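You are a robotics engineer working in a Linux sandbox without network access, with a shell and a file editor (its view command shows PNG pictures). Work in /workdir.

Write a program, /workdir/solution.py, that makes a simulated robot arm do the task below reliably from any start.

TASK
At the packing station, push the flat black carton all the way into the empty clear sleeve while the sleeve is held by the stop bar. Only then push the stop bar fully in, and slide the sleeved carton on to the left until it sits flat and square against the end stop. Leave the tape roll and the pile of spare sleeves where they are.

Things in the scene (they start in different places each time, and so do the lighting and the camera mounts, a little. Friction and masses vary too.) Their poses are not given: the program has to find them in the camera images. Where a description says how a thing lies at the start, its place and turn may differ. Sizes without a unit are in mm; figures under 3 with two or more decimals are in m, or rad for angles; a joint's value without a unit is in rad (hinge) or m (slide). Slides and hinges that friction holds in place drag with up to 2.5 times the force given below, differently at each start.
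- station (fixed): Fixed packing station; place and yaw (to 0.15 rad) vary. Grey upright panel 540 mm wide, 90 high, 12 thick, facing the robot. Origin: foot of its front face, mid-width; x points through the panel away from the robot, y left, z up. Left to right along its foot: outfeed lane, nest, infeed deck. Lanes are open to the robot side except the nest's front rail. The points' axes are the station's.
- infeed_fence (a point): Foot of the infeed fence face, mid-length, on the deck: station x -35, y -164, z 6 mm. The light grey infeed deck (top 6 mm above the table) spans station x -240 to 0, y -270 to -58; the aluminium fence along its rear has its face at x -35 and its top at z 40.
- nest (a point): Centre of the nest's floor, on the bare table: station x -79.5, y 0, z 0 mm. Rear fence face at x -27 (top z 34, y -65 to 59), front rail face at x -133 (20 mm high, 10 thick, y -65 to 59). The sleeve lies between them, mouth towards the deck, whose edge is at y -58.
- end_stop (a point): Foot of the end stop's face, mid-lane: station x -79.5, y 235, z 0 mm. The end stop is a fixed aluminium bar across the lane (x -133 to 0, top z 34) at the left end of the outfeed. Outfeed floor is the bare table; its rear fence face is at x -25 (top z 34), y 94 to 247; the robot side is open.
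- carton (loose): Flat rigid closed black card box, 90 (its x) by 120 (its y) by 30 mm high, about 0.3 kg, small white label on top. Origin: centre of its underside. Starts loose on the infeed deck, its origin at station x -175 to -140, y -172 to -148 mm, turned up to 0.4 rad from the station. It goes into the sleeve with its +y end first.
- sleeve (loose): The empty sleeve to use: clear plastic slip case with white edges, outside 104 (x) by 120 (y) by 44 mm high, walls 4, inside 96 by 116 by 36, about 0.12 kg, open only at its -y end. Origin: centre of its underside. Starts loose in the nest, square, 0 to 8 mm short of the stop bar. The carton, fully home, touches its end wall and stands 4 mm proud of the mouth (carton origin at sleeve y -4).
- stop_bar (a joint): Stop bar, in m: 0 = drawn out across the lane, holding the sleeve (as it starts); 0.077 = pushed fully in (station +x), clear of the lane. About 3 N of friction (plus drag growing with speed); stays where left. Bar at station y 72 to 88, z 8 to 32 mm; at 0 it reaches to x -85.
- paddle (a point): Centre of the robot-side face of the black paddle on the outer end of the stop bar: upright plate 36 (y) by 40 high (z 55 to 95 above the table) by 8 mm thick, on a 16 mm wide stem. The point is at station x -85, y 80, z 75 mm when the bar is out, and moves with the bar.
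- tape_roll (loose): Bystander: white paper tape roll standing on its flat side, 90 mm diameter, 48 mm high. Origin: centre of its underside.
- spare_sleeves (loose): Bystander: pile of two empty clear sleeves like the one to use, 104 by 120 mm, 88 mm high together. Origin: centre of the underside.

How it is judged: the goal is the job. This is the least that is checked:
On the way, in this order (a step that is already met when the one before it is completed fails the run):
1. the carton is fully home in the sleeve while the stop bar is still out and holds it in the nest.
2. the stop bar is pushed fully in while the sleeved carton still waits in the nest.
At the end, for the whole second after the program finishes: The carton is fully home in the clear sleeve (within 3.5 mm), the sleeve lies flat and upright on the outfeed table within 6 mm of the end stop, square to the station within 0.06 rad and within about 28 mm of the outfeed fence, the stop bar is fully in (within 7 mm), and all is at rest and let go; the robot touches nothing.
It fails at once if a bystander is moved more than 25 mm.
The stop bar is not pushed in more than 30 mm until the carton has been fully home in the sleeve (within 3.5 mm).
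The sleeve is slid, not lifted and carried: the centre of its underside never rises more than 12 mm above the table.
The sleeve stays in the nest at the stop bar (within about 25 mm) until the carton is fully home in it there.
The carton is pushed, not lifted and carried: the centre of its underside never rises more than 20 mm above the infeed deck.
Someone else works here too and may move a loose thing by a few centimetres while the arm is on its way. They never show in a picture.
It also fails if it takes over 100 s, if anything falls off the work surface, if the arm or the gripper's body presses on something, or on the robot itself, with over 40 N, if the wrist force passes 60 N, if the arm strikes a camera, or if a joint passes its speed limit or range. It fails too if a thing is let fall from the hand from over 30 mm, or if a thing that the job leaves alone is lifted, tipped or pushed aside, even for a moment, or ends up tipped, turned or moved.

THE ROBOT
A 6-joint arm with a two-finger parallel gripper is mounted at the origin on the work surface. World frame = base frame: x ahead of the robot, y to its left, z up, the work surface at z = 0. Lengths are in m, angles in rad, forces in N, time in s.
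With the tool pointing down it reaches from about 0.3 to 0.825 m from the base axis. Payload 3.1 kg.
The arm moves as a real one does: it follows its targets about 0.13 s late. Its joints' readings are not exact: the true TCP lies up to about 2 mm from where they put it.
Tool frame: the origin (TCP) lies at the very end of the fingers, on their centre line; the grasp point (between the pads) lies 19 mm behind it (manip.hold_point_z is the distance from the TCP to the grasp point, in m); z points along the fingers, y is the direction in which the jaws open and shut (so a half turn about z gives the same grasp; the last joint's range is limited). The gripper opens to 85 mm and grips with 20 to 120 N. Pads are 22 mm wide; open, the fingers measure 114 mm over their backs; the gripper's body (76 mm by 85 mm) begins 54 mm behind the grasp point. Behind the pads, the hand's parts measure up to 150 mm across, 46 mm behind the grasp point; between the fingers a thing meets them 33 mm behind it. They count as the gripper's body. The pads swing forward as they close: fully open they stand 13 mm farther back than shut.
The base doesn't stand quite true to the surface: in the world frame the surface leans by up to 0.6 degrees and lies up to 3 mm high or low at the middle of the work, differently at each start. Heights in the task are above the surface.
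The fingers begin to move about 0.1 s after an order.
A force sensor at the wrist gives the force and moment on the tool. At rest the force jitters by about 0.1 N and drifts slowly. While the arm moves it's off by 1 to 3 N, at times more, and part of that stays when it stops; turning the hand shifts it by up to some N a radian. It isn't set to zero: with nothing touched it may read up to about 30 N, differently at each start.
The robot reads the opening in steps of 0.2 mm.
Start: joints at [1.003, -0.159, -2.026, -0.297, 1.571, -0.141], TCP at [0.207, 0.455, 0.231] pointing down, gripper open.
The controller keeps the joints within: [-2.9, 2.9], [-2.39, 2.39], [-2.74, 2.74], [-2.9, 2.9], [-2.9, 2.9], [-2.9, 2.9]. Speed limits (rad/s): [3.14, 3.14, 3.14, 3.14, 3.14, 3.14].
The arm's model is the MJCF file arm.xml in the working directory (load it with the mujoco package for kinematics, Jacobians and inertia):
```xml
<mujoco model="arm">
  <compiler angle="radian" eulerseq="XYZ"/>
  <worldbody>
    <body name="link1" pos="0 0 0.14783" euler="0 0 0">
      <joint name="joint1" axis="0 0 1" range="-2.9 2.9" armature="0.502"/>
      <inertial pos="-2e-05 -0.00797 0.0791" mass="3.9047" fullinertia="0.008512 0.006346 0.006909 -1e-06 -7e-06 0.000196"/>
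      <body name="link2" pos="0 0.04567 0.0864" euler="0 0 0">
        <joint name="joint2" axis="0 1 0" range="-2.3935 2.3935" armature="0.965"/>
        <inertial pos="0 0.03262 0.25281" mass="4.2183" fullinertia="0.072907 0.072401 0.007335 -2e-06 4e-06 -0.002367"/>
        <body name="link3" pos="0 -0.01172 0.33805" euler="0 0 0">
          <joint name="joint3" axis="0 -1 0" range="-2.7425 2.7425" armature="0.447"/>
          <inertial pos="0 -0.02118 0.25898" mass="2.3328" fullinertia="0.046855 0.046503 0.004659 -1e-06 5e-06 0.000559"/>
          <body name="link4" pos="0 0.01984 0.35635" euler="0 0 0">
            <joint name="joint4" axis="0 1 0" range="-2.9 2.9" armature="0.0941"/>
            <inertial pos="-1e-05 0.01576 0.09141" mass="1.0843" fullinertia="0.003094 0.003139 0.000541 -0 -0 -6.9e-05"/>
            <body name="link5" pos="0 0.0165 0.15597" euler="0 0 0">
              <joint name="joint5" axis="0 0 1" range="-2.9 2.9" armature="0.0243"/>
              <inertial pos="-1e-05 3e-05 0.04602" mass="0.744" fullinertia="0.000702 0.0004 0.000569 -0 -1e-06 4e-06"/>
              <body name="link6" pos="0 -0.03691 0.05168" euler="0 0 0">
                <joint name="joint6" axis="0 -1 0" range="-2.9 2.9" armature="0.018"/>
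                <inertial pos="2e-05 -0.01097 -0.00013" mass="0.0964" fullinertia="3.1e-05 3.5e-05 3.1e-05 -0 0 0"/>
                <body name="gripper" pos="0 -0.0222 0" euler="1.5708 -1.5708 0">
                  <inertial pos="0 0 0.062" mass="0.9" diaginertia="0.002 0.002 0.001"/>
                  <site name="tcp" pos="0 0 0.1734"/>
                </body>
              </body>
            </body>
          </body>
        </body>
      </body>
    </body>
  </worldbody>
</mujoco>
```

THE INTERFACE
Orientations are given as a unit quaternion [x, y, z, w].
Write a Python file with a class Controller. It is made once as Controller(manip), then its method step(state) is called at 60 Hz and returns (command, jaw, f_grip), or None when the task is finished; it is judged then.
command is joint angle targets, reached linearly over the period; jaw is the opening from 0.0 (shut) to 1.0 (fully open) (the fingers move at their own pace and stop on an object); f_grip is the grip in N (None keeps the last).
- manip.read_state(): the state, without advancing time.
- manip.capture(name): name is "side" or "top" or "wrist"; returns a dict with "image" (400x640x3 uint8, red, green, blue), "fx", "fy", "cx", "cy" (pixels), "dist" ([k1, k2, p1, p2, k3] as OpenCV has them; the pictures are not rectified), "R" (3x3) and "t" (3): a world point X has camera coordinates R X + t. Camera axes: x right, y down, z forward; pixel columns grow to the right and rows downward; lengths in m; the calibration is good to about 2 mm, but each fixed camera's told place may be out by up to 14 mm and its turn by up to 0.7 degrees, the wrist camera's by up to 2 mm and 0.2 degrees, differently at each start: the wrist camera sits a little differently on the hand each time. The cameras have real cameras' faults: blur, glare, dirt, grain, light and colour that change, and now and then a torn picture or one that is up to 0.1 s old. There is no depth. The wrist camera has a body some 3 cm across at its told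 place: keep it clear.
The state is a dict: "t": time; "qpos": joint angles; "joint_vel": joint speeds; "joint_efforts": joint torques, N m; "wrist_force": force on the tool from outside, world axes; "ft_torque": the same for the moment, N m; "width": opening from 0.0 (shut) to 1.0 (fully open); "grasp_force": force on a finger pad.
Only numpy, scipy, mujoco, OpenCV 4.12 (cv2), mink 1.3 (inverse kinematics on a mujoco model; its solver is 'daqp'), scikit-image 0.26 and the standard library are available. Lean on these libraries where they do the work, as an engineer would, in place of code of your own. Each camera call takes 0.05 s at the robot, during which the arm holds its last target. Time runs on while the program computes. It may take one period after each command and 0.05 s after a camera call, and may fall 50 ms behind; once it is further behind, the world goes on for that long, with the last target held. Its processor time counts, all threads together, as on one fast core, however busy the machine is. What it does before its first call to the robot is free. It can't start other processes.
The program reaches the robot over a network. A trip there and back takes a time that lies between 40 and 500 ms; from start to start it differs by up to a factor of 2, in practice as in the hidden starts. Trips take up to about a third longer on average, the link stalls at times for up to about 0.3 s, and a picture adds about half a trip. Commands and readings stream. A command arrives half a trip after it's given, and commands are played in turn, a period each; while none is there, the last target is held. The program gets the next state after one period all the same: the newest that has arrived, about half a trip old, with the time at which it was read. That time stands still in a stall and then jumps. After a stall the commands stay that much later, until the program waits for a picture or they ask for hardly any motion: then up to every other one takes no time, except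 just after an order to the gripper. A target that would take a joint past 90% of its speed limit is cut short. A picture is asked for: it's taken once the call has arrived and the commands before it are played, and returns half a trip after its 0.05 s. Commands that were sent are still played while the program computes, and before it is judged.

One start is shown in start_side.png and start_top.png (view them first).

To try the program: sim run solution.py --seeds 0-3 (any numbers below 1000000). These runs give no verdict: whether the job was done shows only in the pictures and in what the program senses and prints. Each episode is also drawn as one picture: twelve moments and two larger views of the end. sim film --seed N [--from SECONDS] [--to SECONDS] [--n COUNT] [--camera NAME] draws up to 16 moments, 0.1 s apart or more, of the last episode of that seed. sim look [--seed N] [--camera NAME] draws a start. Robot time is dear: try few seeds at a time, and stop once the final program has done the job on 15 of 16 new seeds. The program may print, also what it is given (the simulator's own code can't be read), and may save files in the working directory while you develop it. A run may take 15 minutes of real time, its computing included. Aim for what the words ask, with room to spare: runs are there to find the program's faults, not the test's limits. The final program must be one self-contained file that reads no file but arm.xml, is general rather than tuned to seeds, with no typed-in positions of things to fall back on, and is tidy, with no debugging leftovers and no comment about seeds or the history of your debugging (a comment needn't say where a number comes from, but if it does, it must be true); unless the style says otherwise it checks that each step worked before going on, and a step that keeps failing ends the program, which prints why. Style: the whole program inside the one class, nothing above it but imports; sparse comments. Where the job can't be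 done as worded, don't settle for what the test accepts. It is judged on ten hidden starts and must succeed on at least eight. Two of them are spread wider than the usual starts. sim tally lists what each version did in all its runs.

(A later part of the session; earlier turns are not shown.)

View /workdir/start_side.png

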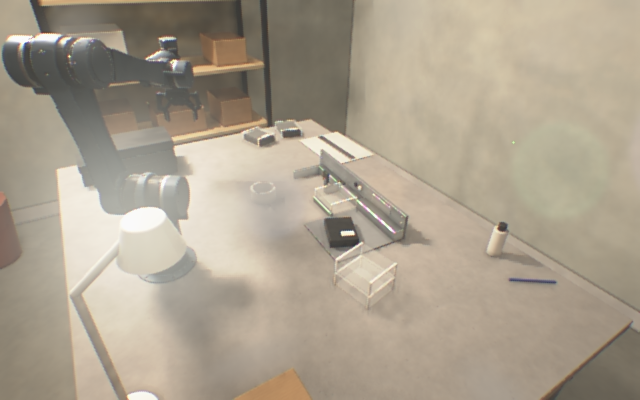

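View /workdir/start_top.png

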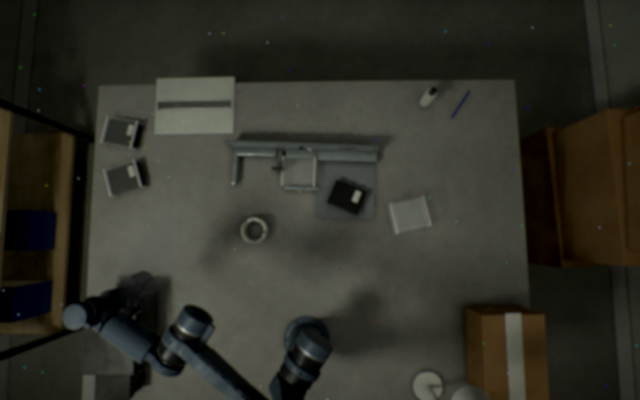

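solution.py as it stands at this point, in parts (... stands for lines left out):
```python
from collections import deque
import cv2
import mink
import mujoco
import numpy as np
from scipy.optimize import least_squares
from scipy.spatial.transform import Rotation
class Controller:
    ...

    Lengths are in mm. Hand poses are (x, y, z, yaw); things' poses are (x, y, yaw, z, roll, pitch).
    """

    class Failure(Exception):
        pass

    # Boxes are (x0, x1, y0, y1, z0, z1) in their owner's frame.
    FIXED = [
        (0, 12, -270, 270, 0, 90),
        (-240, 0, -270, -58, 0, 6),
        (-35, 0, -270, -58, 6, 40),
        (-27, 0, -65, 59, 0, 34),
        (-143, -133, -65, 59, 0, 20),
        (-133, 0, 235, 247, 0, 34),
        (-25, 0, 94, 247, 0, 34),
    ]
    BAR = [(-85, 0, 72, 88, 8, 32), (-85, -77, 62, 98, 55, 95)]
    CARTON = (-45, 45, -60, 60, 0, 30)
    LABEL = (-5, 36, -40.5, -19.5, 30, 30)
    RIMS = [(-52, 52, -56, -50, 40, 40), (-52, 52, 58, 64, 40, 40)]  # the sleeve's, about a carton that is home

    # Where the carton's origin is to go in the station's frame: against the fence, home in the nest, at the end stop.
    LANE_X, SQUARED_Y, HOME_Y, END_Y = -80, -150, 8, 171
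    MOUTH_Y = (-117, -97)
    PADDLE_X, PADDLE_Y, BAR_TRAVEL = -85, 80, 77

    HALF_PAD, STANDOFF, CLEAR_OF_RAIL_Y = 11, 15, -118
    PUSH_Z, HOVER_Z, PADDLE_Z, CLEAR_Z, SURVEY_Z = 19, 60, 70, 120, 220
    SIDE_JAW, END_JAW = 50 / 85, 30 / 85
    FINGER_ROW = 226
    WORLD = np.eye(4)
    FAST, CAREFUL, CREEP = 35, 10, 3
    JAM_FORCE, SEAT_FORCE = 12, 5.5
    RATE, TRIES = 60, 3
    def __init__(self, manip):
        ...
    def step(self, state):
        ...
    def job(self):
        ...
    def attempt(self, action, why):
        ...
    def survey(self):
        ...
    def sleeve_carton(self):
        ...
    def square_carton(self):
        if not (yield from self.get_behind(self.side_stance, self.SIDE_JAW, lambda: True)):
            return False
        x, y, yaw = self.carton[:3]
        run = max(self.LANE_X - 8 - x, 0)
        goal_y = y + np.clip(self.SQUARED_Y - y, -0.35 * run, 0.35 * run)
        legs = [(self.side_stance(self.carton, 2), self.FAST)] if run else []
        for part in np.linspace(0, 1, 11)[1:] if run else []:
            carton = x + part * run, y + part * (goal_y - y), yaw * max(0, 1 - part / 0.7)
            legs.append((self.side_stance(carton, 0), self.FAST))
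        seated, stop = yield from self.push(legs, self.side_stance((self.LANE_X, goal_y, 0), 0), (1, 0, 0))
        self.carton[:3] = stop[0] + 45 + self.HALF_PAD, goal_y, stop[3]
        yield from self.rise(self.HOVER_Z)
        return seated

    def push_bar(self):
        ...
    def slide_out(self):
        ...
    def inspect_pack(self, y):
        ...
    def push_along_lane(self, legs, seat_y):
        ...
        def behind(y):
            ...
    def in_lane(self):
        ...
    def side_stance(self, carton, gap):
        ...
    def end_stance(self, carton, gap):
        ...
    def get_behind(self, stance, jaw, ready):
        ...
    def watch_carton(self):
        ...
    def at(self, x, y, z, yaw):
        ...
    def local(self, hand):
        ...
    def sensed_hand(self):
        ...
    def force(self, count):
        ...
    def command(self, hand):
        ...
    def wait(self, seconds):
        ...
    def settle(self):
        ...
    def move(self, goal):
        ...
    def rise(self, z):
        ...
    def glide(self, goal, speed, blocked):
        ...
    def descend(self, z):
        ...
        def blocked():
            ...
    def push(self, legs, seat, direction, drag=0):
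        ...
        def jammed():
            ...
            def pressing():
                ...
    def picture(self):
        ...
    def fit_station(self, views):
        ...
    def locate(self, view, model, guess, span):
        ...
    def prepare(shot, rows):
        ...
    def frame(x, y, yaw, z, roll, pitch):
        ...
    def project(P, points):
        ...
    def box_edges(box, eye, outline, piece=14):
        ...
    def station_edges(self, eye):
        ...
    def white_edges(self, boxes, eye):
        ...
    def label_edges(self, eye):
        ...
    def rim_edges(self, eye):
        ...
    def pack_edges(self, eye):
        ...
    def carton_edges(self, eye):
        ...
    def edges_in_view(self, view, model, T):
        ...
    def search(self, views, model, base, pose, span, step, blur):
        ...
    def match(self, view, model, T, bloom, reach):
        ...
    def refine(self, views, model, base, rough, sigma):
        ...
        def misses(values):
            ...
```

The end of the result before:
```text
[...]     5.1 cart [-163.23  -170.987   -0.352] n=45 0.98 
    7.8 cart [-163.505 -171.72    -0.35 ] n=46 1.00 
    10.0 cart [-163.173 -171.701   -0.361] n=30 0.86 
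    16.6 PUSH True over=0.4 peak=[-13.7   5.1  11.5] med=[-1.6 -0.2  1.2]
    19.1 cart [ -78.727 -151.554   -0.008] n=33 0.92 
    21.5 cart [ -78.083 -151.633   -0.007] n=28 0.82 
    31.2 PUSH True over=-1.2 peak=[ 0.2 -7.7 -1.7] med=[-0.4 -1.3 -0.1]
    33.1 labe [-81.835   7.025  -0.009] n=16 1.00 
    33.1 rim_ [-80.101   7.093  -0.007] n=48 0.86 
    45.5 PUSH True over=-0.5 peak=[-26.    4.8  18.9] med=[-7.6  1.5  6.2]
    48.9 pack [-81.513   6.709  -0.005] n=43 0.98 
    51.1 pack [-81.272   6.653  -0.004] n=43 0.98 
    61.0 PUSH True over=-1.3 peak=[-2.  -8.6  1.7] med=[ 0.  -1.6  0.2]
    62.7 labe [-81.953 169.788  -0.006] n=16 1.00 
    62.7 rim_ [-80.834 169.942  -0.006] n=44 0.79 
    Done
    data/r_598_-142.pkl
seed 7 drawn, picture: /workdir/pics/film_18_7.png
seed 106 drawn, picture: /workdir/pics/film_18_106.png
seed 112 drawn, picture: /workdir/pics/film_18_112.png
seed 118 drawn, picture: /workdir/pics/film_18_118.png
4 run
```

```bash
cd /workdir; python - <<'E'
s=open('solution.py').read()
def rep(a,b):
    global s
    assert s.count(a)==1,a
    s=s.replace(a,b)
rep("""        seated, stop = yield from self.push(legs, self.side_stance((self.LANE_X, goal_y, 0), 0), (1, 0, 0))
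""","""        seat = self.side_stance((self.LANE_X, goal_y, 0), 0)
        seated, stop = yield from self.push(legs, seat, (1, 0, 0))
""")
rep("""        legs = [(self.side_stance(self.carton, 2), self.FAST)] if run else []
        for part in np.linspace(0, 1, 11)[1:] if run else []:
            carton = x + part * run, y + part * (goal_y - y), yaw * max(0, 1 - part / 0.7)
            legs.append((self.side_stance(carton, 0), self.FAST))
""","""        path = [(x + part * run, y + part * (goal_y - y), yaw * max(0, 1 - part / 0.7))
                for part in np.linspace(0, 1, 11)]
        legs = [(self.side_stance(carton, 0), self.FAST) for carton in path] if run else []
""")
rep("    # Boxes are (x0, x1, y0, y1, z0, z1) in their owner's frame.\n","    # Boxes are (x0, x1, y0, y1, z0, z1) in their owner's frame.\n    # Panel, deck, infeed fence, nest fence, nest rail, end stop, outfeed fence.\n")
rep("    MOUTH_Y = (-117, -97)\n","    MOUTH_Y = (-117, -97)  # where it enters the sleeve and could catch\n")
rep("35, 10, 3\n","35, 10, 3  # mm/s\n")
open('solution.py','w').write(s)
E
awk 'length>120{print FNR": "length}' solution.py; sed -n 1,235p solution.py; sim run solution.py --seeds 200-207
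```

```text
from collections import deque

import cv2
import mink
import mujoco
import numpy as np
from scipy.optimize import least_squares
from scipy.spatial.transform import Rotation


class Controller:
    """Squares the carton on the fence, sleeves it, pushes the stop bar in and slides the pack to the end stop.

    Lengths are in mm. Hand poses are (x, y, z, yaw); things' poses are (x, y, yaw, z, roll, pitch).
    """

    class Failure(Exception):
        pass

    # Boxes are (x0, x1, y0, y1, z0, z1) in their owner's frame.
    # Panel, deck, infeed fence, nest fence, nest rail, end stop, outfeed fence.
    FIXED = [
        (0, 12, -270, 270, 0, 90),
        (-240, 0, -270, -58, 0, 6),
        (-35, 0, -270, -58, 6, 40),
        (-27, 0, -65, 59, 0, 34),
        (-143, -133, -65, 59, 0, 20),
        (-133, 0, 235, 247, 0, 34),
        (-25, 0, 94, 247, 0, 34),
    ]
    BAR = [(-85, 0, 72, 88, 8, 32), (-85, -77, 62, 98, 55, 95)]
    CARTON = (-45, 45, -60, 60, 0, 30)
    LABEL = (-5, 36, -40.5, -19.5, 30, 30)
    RIMS = [(-52, 52, -56, -50, 40, 40), (-52, 52, 58, 64, 40, 40)]  # the sleeve's, about a carton that is home

    # Where the carton's origin is to go in the station's frame: against the fence, home in the nest, at the end stop.
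    LANE_X, SQUARED_Y, HOME_Y, END_Y = -80, -150, 8, 171
    MOUTH_Y = (-117, -97)  # where it enters the sleeve and could catch
    PADDLE_X, PADDLE_Y, BAR_TRAVEL = -85, 80, 77

    HALF_PAD, STANDOFF, CLEAR_OF_RAIL_Y = 11, 15, -118
    PUSH_Z, HOVER_Z, PADDLE_Z, CLEAR_Z, SURVEY_Z = 19, 60, 70, 120, 220
    SIDE_JAW, END_JAW = 50 / 85, 30 / 85
    FINGER_ROW = 226
    WORLD = np.eye(4)
    FAST, CAREFUL, CREEP = 35, 10, 3  # mm/s
    JAM_FORCE, SEAT_FORCE = 12, 5.5
    RATE, TRIES = 60, 3

    def __init__(self, manip):
        cv2.setNumThreads(1)
        self.manip = manip
        model = mujoco.MjModel.from_xml_path("arm.xml")
        self.commanded, self.sensed = mink.Configuration(model), mink.Configuration(model)
        self.reach = mink.FrameTask("tcp", "site", position_cost=1.0, orientation_cost=1.0)
        self.forces, self.times = deque(maxlen=30), deque(maxlen=4)
        self.state = self.start = self.hand = self.station = self.carton = None
        self.jaw = self.SIDE_JAW
        self.script = self.job()

    def step(self, state):
        self.state = state
        self.forces.append(np.array(state["wrist_force"]))
        self.times.append(state["t"])
        try:
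            return next(self.script, None)
        except self.Failure as why:
            print(f"Stopped: {why}")
            return None

    # The job

    def job(self):
        self.commanded.update(self.state["qpos"])
        self.hand = self.start = self.sensed_hand()
        yield from self.attempt(self.survey, "the station was not found")
        yield from self.attempt(self.sleeve_carton, "the carton would not go home in the sleeve")
        yield from self.attempt(self.push_bar, "the stop bar would not go fully in")
        yield from self.attempt(self.slide_out, "the pack would not seat against the end stop")
        yield from self.wait(0.3)
        print("Done")

    def attempt(self, action, why):
        for _ in range(self.TRIES):
            if (yield from action()):
                return
        yield from self.rise(self.CLEAR_Z)
        yield from self.wait(0.3)
        raise self.Failure(why)

    def survey(self):
        if self.station is not None:
            yield from self.move(self.start)
            yield from self.settle()
        top = self.prepare(self.manip.capture("top"), None)
        within_reach = np.array([620.0, 0, 0, 0, 0, 0])
        self.station = self.search([top], self.station_edges, self.WORLD, within_reach, (240, 320, 0.32, 0.04), 8, 1.4)
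        for _ in range(2):
            views = []
            for x, y in ((-130, 120), (-195, -140)):
                yield from self.move(self.at(x, y, self.SURVEY_Z, 0))
                views.append((yield from self.picture()))
            guess, (self.station, count, share, _) = self.station, self.fit_station(views)
            found = count > 150 and share > 0.78
            if found and np.hypot(*(self.station - guess)[:2]) < 30:
                break
        if not found:
            return False
        deck = np.array([-140.0, -164, 0, 6, 0, 0])
        self.carton = self.locate(views[-1], self.carton_edges, deck, (105, 90, 0.78, 0.06))
        return self.carton is not None

    def sleeve_carton(self):
        if self.carton[1] < self.MOUTH_Y[1] and not (yield from self.square_carton()):
            return False
        if not (yield from self.get_behind(self.end_stance, self.END_JAW, self.in_lane)):
            return False
        legs = [(self.MOUTH_Y[0], self.FAST), (self.MOUTH_Y[1], self.CAREFUL), (self.HOME_Y - 8, self.FAST)]
        return (yield from self.push_along_lane(legs, self.HOME_Y)) and (yield from self.inspect_pack(self.HOME_Y))

    def square_carton(self):
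        if not (yield from self.get_behind(self.side_stance, self.SIDE_JAW, lambda: True)):
            return False
        x, y, yaw = self.carton[:3]
        run = max(self.LANE_X - 8 - x, 0)
        goal_y = y + np.clip(self.SQUARED_Y - y, -0.35 * run, 0.35 * run)
        path = [(x + part * run, y + part * (goal_y - y), yaw * max(0, 1 - part / 0.7))
                for part in np.linspace(0, 1, 11)]
        legs = [(self.side_stance(carton, 0), self.FAST) for carton in path] if run else []
        seat = self.side_stance((self.LANE_X, goal_y, 0), 0)
        seated, stop = yield from self.push(legs, seat, (1, 0, 0))
        self.carton[:3] = stop[0] + 45 + self.HALF_PAD, goal_y, stop[3]
        yield from self.rise(self.HOVER_Z)
        return seated

    def push_bar(self):
        self.jaw = 0.0
        x = self.PADDLE_X - self.HALF_PAD
        yield from self.rise(self.CLEAR_Z)
        yield from self.move(self.at(x - self.STANDOFF, self.PADDLE_Y, self.CLEAR_Z, 0))
        if not (yield from self.descend(self.PADDLE_Z)):
            return False
        legs = [((x + self.BAR_TRAVEL - 8, self.PADDLE_Y, self.PADDLE_Z, 0), 0.7 * self.FAST)]
        end = x + self.BAR_TRAVEL, self.PADDLE_Y, self.PADDLE_Z, 0
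        seated, _ = yield from self.push(legs, end, (1, 0, 0), drag=9)
        yield from self.rise(self.CLEAR_Z)
        return seated

    def slide_out(self):
        if not (yield from self.get_behind(self.end_stance, self.END_JAW, lambda: True)):
            return False
        legs = [(self.HOME_Y + 28, 2 * self.CAREFUL), (self.END_Y - 8, self.FAST)]
        return (yield from self.push_along_lane(legs, self.END_Y)) and (yield from self.inspect_pack(self.END_Y))

    def inspect_pack(self, y):
        """Whether the camera shows the carton home in the sleeve, and the two square in the lane at y."""
        yield from self.rise(self.CLEAR_Z)
        yield from self.move(self.at(self.LANE_X, y - 68, self.CLEAR_Z, np.pi / 2))
        for _ in range(self.TRIES):
            view = yield from self.picture()
            carton, sleeve = (self.locate(view, model, self.carton, (12, 15, 0.12, 0.03))
                              for model in (self.label_edges, self.rim_edges))
            if carton is not None and sleeve is not None:
                if sleeve[1] - carton[1] < 3 and abs(sleeve[1] - y) < 8 and abs(sleeve[2]) < 0.04:
                    return True
        return False

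    def push_along_lane(self, legs, seat_y):
        lead = 60 + self.HALF_PAD

        def behind(y):
            return self.LANE_X, y - lead, self.PUSH_Z, np.pi / 2

        legs = [(behind(y), speed) for y, speed in legs if y > self.carton[1] - self.STANDOFF]
        seated, stop = yield from self.push(legs, behind(seat_y), (0, 1, 0))
        self.carton[:3] = self.LANE_X, stop[1] + lead, 0
        self.carton[3] = 6 if self.carton[1] < -58 else 4
        yield from self.rise(self.HOVER_Z)
        return seated

    def in_lane(self):
        return self.carton[0] > self.LANE_X - 6 and abs(self.carton[2]) < 0.06

    def side_stance(self, carton, gap):
        x, y, yaw = carton[:3]
        offset = -45 - self.HALF_PAD - gap, min(0, self.CLEAR_OF_RAIL_Y - y), 0, 1
        x, y = (self.frame(x, y, yaw, 0, 0, 0) @ offset)[:2]
        return x, y, self.PUSH_Z, yaw

    def end_stance(self, carton, gap):
        return self.LANE_X, carton[1] - 60 - self.HALF_PAD - gap, self.PUSH_Z, np.pi / 2

    def get_behind(self, stance, jaw, ready):
        """Lowers the fingers beside the carton, looking again on the way in case it has been moved."""
        self.jaw = jaw
        height = self.HOVER_Z
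        for _ in range(self.TRIES + 1):
            x, y, _, yaw = stance(self.carton, self.STANDOFF)
            if self.local(self.hand)[2] > self.CLEAR_Z - 1:
                yield from self.move(self.at(x, y, max(height, self.CLEAR_Z), yaw))
            yield from self.move(self.at(x, y, height, yaw))
            seen, moved = yield from self.watch_carton()
            if not seen:
                height += 40
                continue
            if not ready():
                return False
            if moved or not (yield from self.descend(self.PUSH_Z)):
                continue
            _, moved = yield from self.watch_carton()
            if not moved:
                return True
            yield from self.rise(height)
        return False

    def watch_carton(self):
        """Measures the carton afresh; returns whether it was seen, and whether elsewhere than thought."""
        view = yield from self.picture()
        if self.carton[1] > self.HOME_Y - 10:
            pose = self.locate(view, self.pack_edges, self.carton, (18, 42, 0.18, 0.06))
        else:
            pose = self.locate(view, self.carton_edges, self.carton, (54, 54, 0.48, 0.06))
        if pose is None:
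            return False, False
        change, self.carton = pose - self.carton, pose
        return True, np.hypot(*change[:2]) > 7 or abs(change[2]) > 0.1

    # Motion

    def at(self, x, y, z, yaw):
        return np.append((self.frame(*self.station) @ (x, y, z, 1))[:3], self.station[2] + yaw)

    def local(self, hand):
        place = np.linalg.solve(self.frame(*self.station), np.append(hand[:3], 1))
        return np.append(place[:3], hand[3] - self.station[2])
seed 200: ran (63.48 s, 0.89 s of it while the program computed)
  peaks (forces smoothed over 0.04 s; joint_speed as a share of its limit): {'wrist_N': 31.43, 'joint_speed': 0.68}
  printed:
    Done
seed 201: ran (64.93 s, 0.72 s of it while the program computed)
  peaks (forces smoothed over 0.04 s; joint_speed as a share of its limit): {'wrist_N': 22.3, 'joint_speed': 0.67}
  printed:
    Done
seed 202: ran (66.65 s, 0.65 s of it while the program computed)
  peaks (forces smoothed over 0.04 s; joint_speed as a share of its limit): {'wrist_N': 22.38, 'joint_speed': 0.68}
  printed:
    Done
seed 203: ran (65.67 s, 0.93 s of it while the program computed)
  peaks (forces smoothed over 0.04 s; joint_speed as a share of its limit): {'wrist_N': 30.93, 'joint_speed': 0.67}
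  printed:
    Done
seed 204: ran (62.98 s, 0.71 s of it while the program computed)
  peaks (forces smoothed over 0.04 s; joint_speed as a share of its limit): {'wrist_N': 25.69, 'joint_speed': 0.68}
  printed:
    Done
seed 205: ran (63.33 s, 0.87 s of it while the program computed)
  peaks (forces smoothed over 0.04 s; joint_speed as a share of its limit): {'wrist_N': 22.68, 'joint_speed': 0.68}
  printed:
    Done
seed 206: ran (66.66 s, 0.99 s of it while the program computed)
  peaks (forces smoothed over 0.04 s; joint_speed as a share of its limit): {'wrist_N': 28.87, 'joint_speed': 0.68}
  printed:
    Done
seed 207: ran (62.16 s, 0.8 s of it while the program computed)
  peaks (forces smoothed over 0.04 s; joint_speed as a share of its limit): {'wrist_N': 19.31, 'joint_speed': 0.67}
  printed:
    Done
seed 200 drawn, picture: /workdir/pics/film_26_200.png
seed 201 drawn, picture: /workdir/pics/film_26_201.png
seed 202 drawn, picture: /workdir/pics/film_26_202.png
seed 203 drawn, picture: /workdir/pics/film_26_203.png
seed 204 drawn, picture: /workdir/pics/film_26_204.png
seed 205 drawn, picture: /workdir/pics/film_26_205.png
seed 206 drawn, picture: /workdir/pics/film_26_206.png
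seed 207 drawn, picture: /workdir/pics/film_26_207.png
8 run
```

```bash
cd /workdir; sim run solution.py --seeds 208-215 | grep -v printed; python - <<'E'
import cv2,glob,numpy as np
W=[];T=[]
for s in range(200,216):
    im=cv2.imread(glob.glob(f'pics/film_*_{s}.png')[-1])
    w=im[675:1000,100:540].copy();W.append(w)
    a=im[0:225,0:300][60:200,70:250];b=im[450:675,900:1200][60:200,70:250]
    t=cv2.resize(np.hstack([a,b]),None,fx=1.33,fy=1.33,interpolation=cv2.INTER_CUBIC);T.append(t)
    for x in (w,t): cv2.putText(x,str(s),(4,20),0,.7,(0,0,255),2)
for n,L in (('m.png',W),('m0.png',T)): cv2.imwrite(n,np.vstack([np.hstack(L[i:i+4]) for i in range(0,16,4)]))
E
sim tally
```

View /workdir/m.png

View /workdir/m0.png

```text
seed 208: ran (65.92 s, 1.02 s of it while the program computed)
  peaks (forces smoothed over 0.04 s; joint_speed as a share of its limit): {'wrist_N': 23.72, 'joint_speed': 0.69}
    Done
seed 209: ran (62.39 s, 0.87 s of it while the program computed)
  peaks (forces smoothed over 0.04 s; joint_speed as a share of its limit): {'wrist_N': 26.02, 'joint_speed': 0.67}
    Done
seed 210: ran (66.5 s, 0.82 s of it while the program computed)
  peaks (forces smoothed over 0.04 s; joint_speed as a share of its limit): {'wrist_N': 24.43, 'joint_speed': 0.68}
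    Done
seed 211: ran (77.24 s, 0.63 s of it while the program computed)
  peaks (forces smoothed over 0.04 s; joint_speed as a share of its limit): {'wrist_N': 29.44, 'joint_speed': 0.69}
    Stopped: the pack would not seat against the end stop
seed 212: ran (64.39 s, 1.24 s of it while the program computed)
  peaks (forces smoothed over 0.04 s; joint_speed as a share of its limit): {'wrist_N': 23.84, 'joint_speed': 0.69}
    Done
seed 213: ran (63.63 s, 1.2 s of it while the program computed)
  peaks (forces smoothed over 0.04 s; joint_speed as a share of its limit): {'wrist_N': 26.67, 'joint_speed': 0.69}
    Done
seed 214: ran (65.53 s, 0.74 s of it while the program computed)
  peaks (forces smoothed over 0.04 s; joint_speed as a share of its limit): {'wrist_N': 29.44, 'joint_speed': 0.69}
    Done
seed 215: ran (66.36 s, 1.1 s of it while the program computed)
  peaks (forces smoothed over 0.04 s; joint_speed as a share of its limit): {'wrist_N': 24.59, 'joint_speed': 0.69}
    Done
seed 208 drawn, picture: /workdir/pics/film_34_208.png
seed 209 drawn, picture: /workdir/pics/film_34_209.png
seed 210 drawn, picture: /workdir/pics/film_34_210.png
seed 211 drawn, picture: /workdir/pics/film_34_211.png
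seed 212 drawn, picture: /workdir/pics/film_34_212.png
seed 213 drawn, picture: /workdir/pics/film_34_213.png
seed 214 drawn, picture: /workdir/pics/film_34_214.png
seed 215 drawn, picture: /workdir/pics/film_34_215.png
8 run
version 1, probe0.py: 1 runs, on seeds 0; peak wrist force 0 N, highest fall 0 mm, largest shift of a thing to be left alone 0 mm
version 2, probe1.py: 4 runs, on seeds 0-3; peak wrist force 6 N, highest fall 0 mm, largest shift of a thing to be left alone 0 mm
version 3, dev.py: 1 runs, on seeds 0; peak wrist force 35 N, highest fall 0 mm, largest shift of a thing to be left alone 0 mm
version 4, dev.py: 2 runs, on seeds 0-1; peak wrist force 24 N, highest fall 0 mm, largest shift of a thing to be left alone 0 mm
version 5, dev.py: 4 runs, on seeds 2-5; peak wrist force 30 N, highest fall 0 mm, largest shift of a thing to be left alone 0 mm
version 6, devf.py: 2 runs, on seeds 6-7; peak wrist force 27 N, highest fall 0 mm, largest shift of a thing to be left alone 0 mm
version 7, dev.py: 4 runs, on seeds 7,106,112,118; peak wrist force 33 N, highest fall 0 mm, largest shift of a thing to be left alone 0 mm
version 8, solution.py as it stands: 16 runs, on seeds 200-215; peak wrist force 31 N, highest fall 0 mm, largest shift of a thing to be left alone 98 mm
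```

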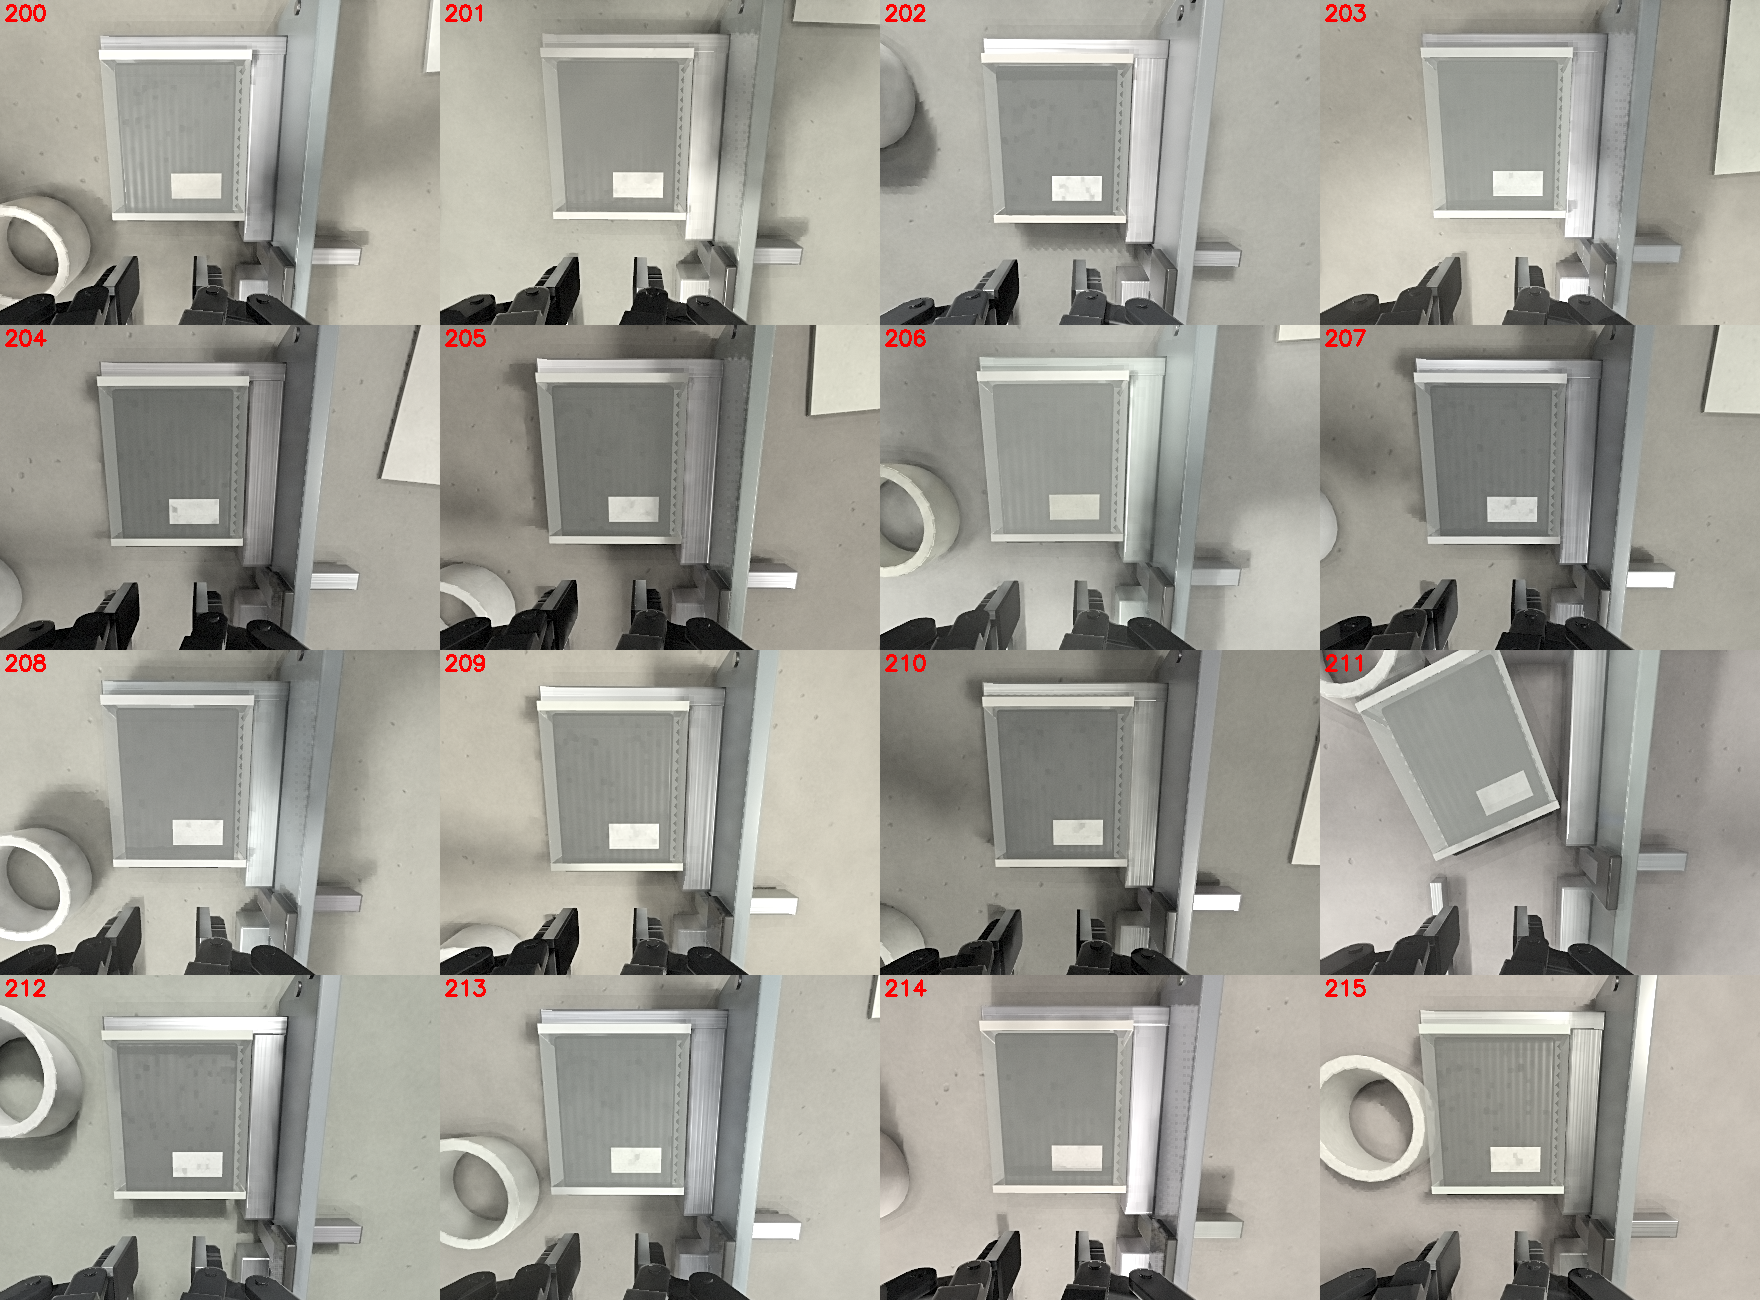

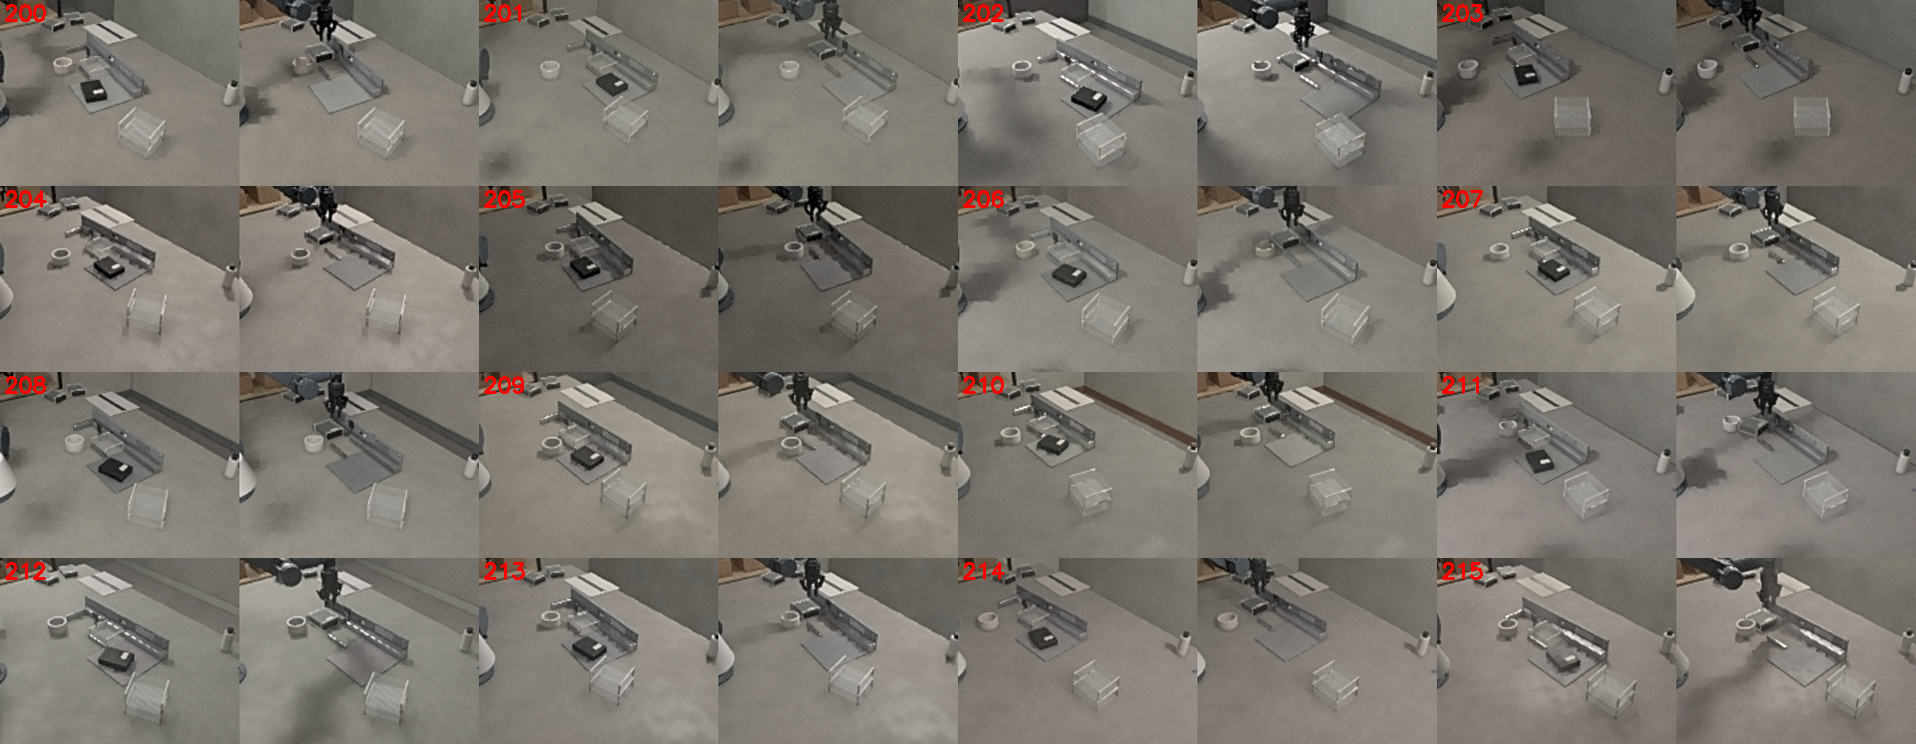

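```bash
cd /workdir; sim film --seed 211 --from 0 --to 64 --n 16 --camera wrist; sim film --seed 215 --from 52 --to 66 --n 8 --camera wrist; sim look --seed 211 --camera top; sim look --seed 215 --camera top; ls -t pics | head -4
```

View /workdir/pics/film_34_211.png

```text
picture: /workdir/pics/part_1_211.png
picture: /workdir/pics/part_2_215.png
picture: /workdir/pics/look_33.png
picture: /workdir/pics/look_34.png
look_34.png
look_33.png
part_2_215.png
part_1_211.png
```

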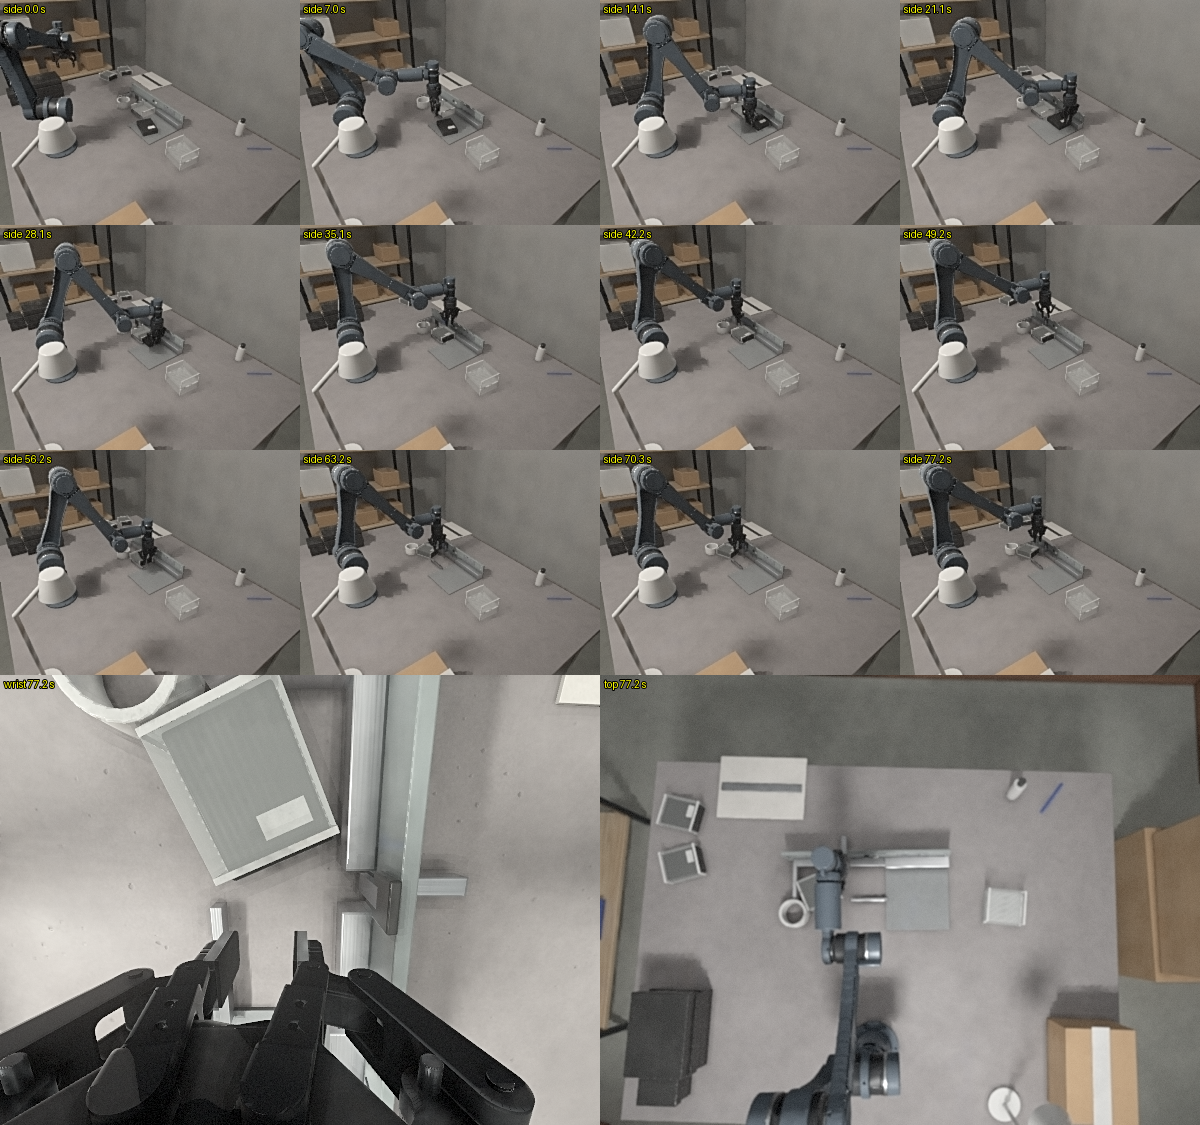

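View /workdir/pics/part_1_211.png

View /workdir/pics/part_2_215.png

View /workdir/pics/look_33.png

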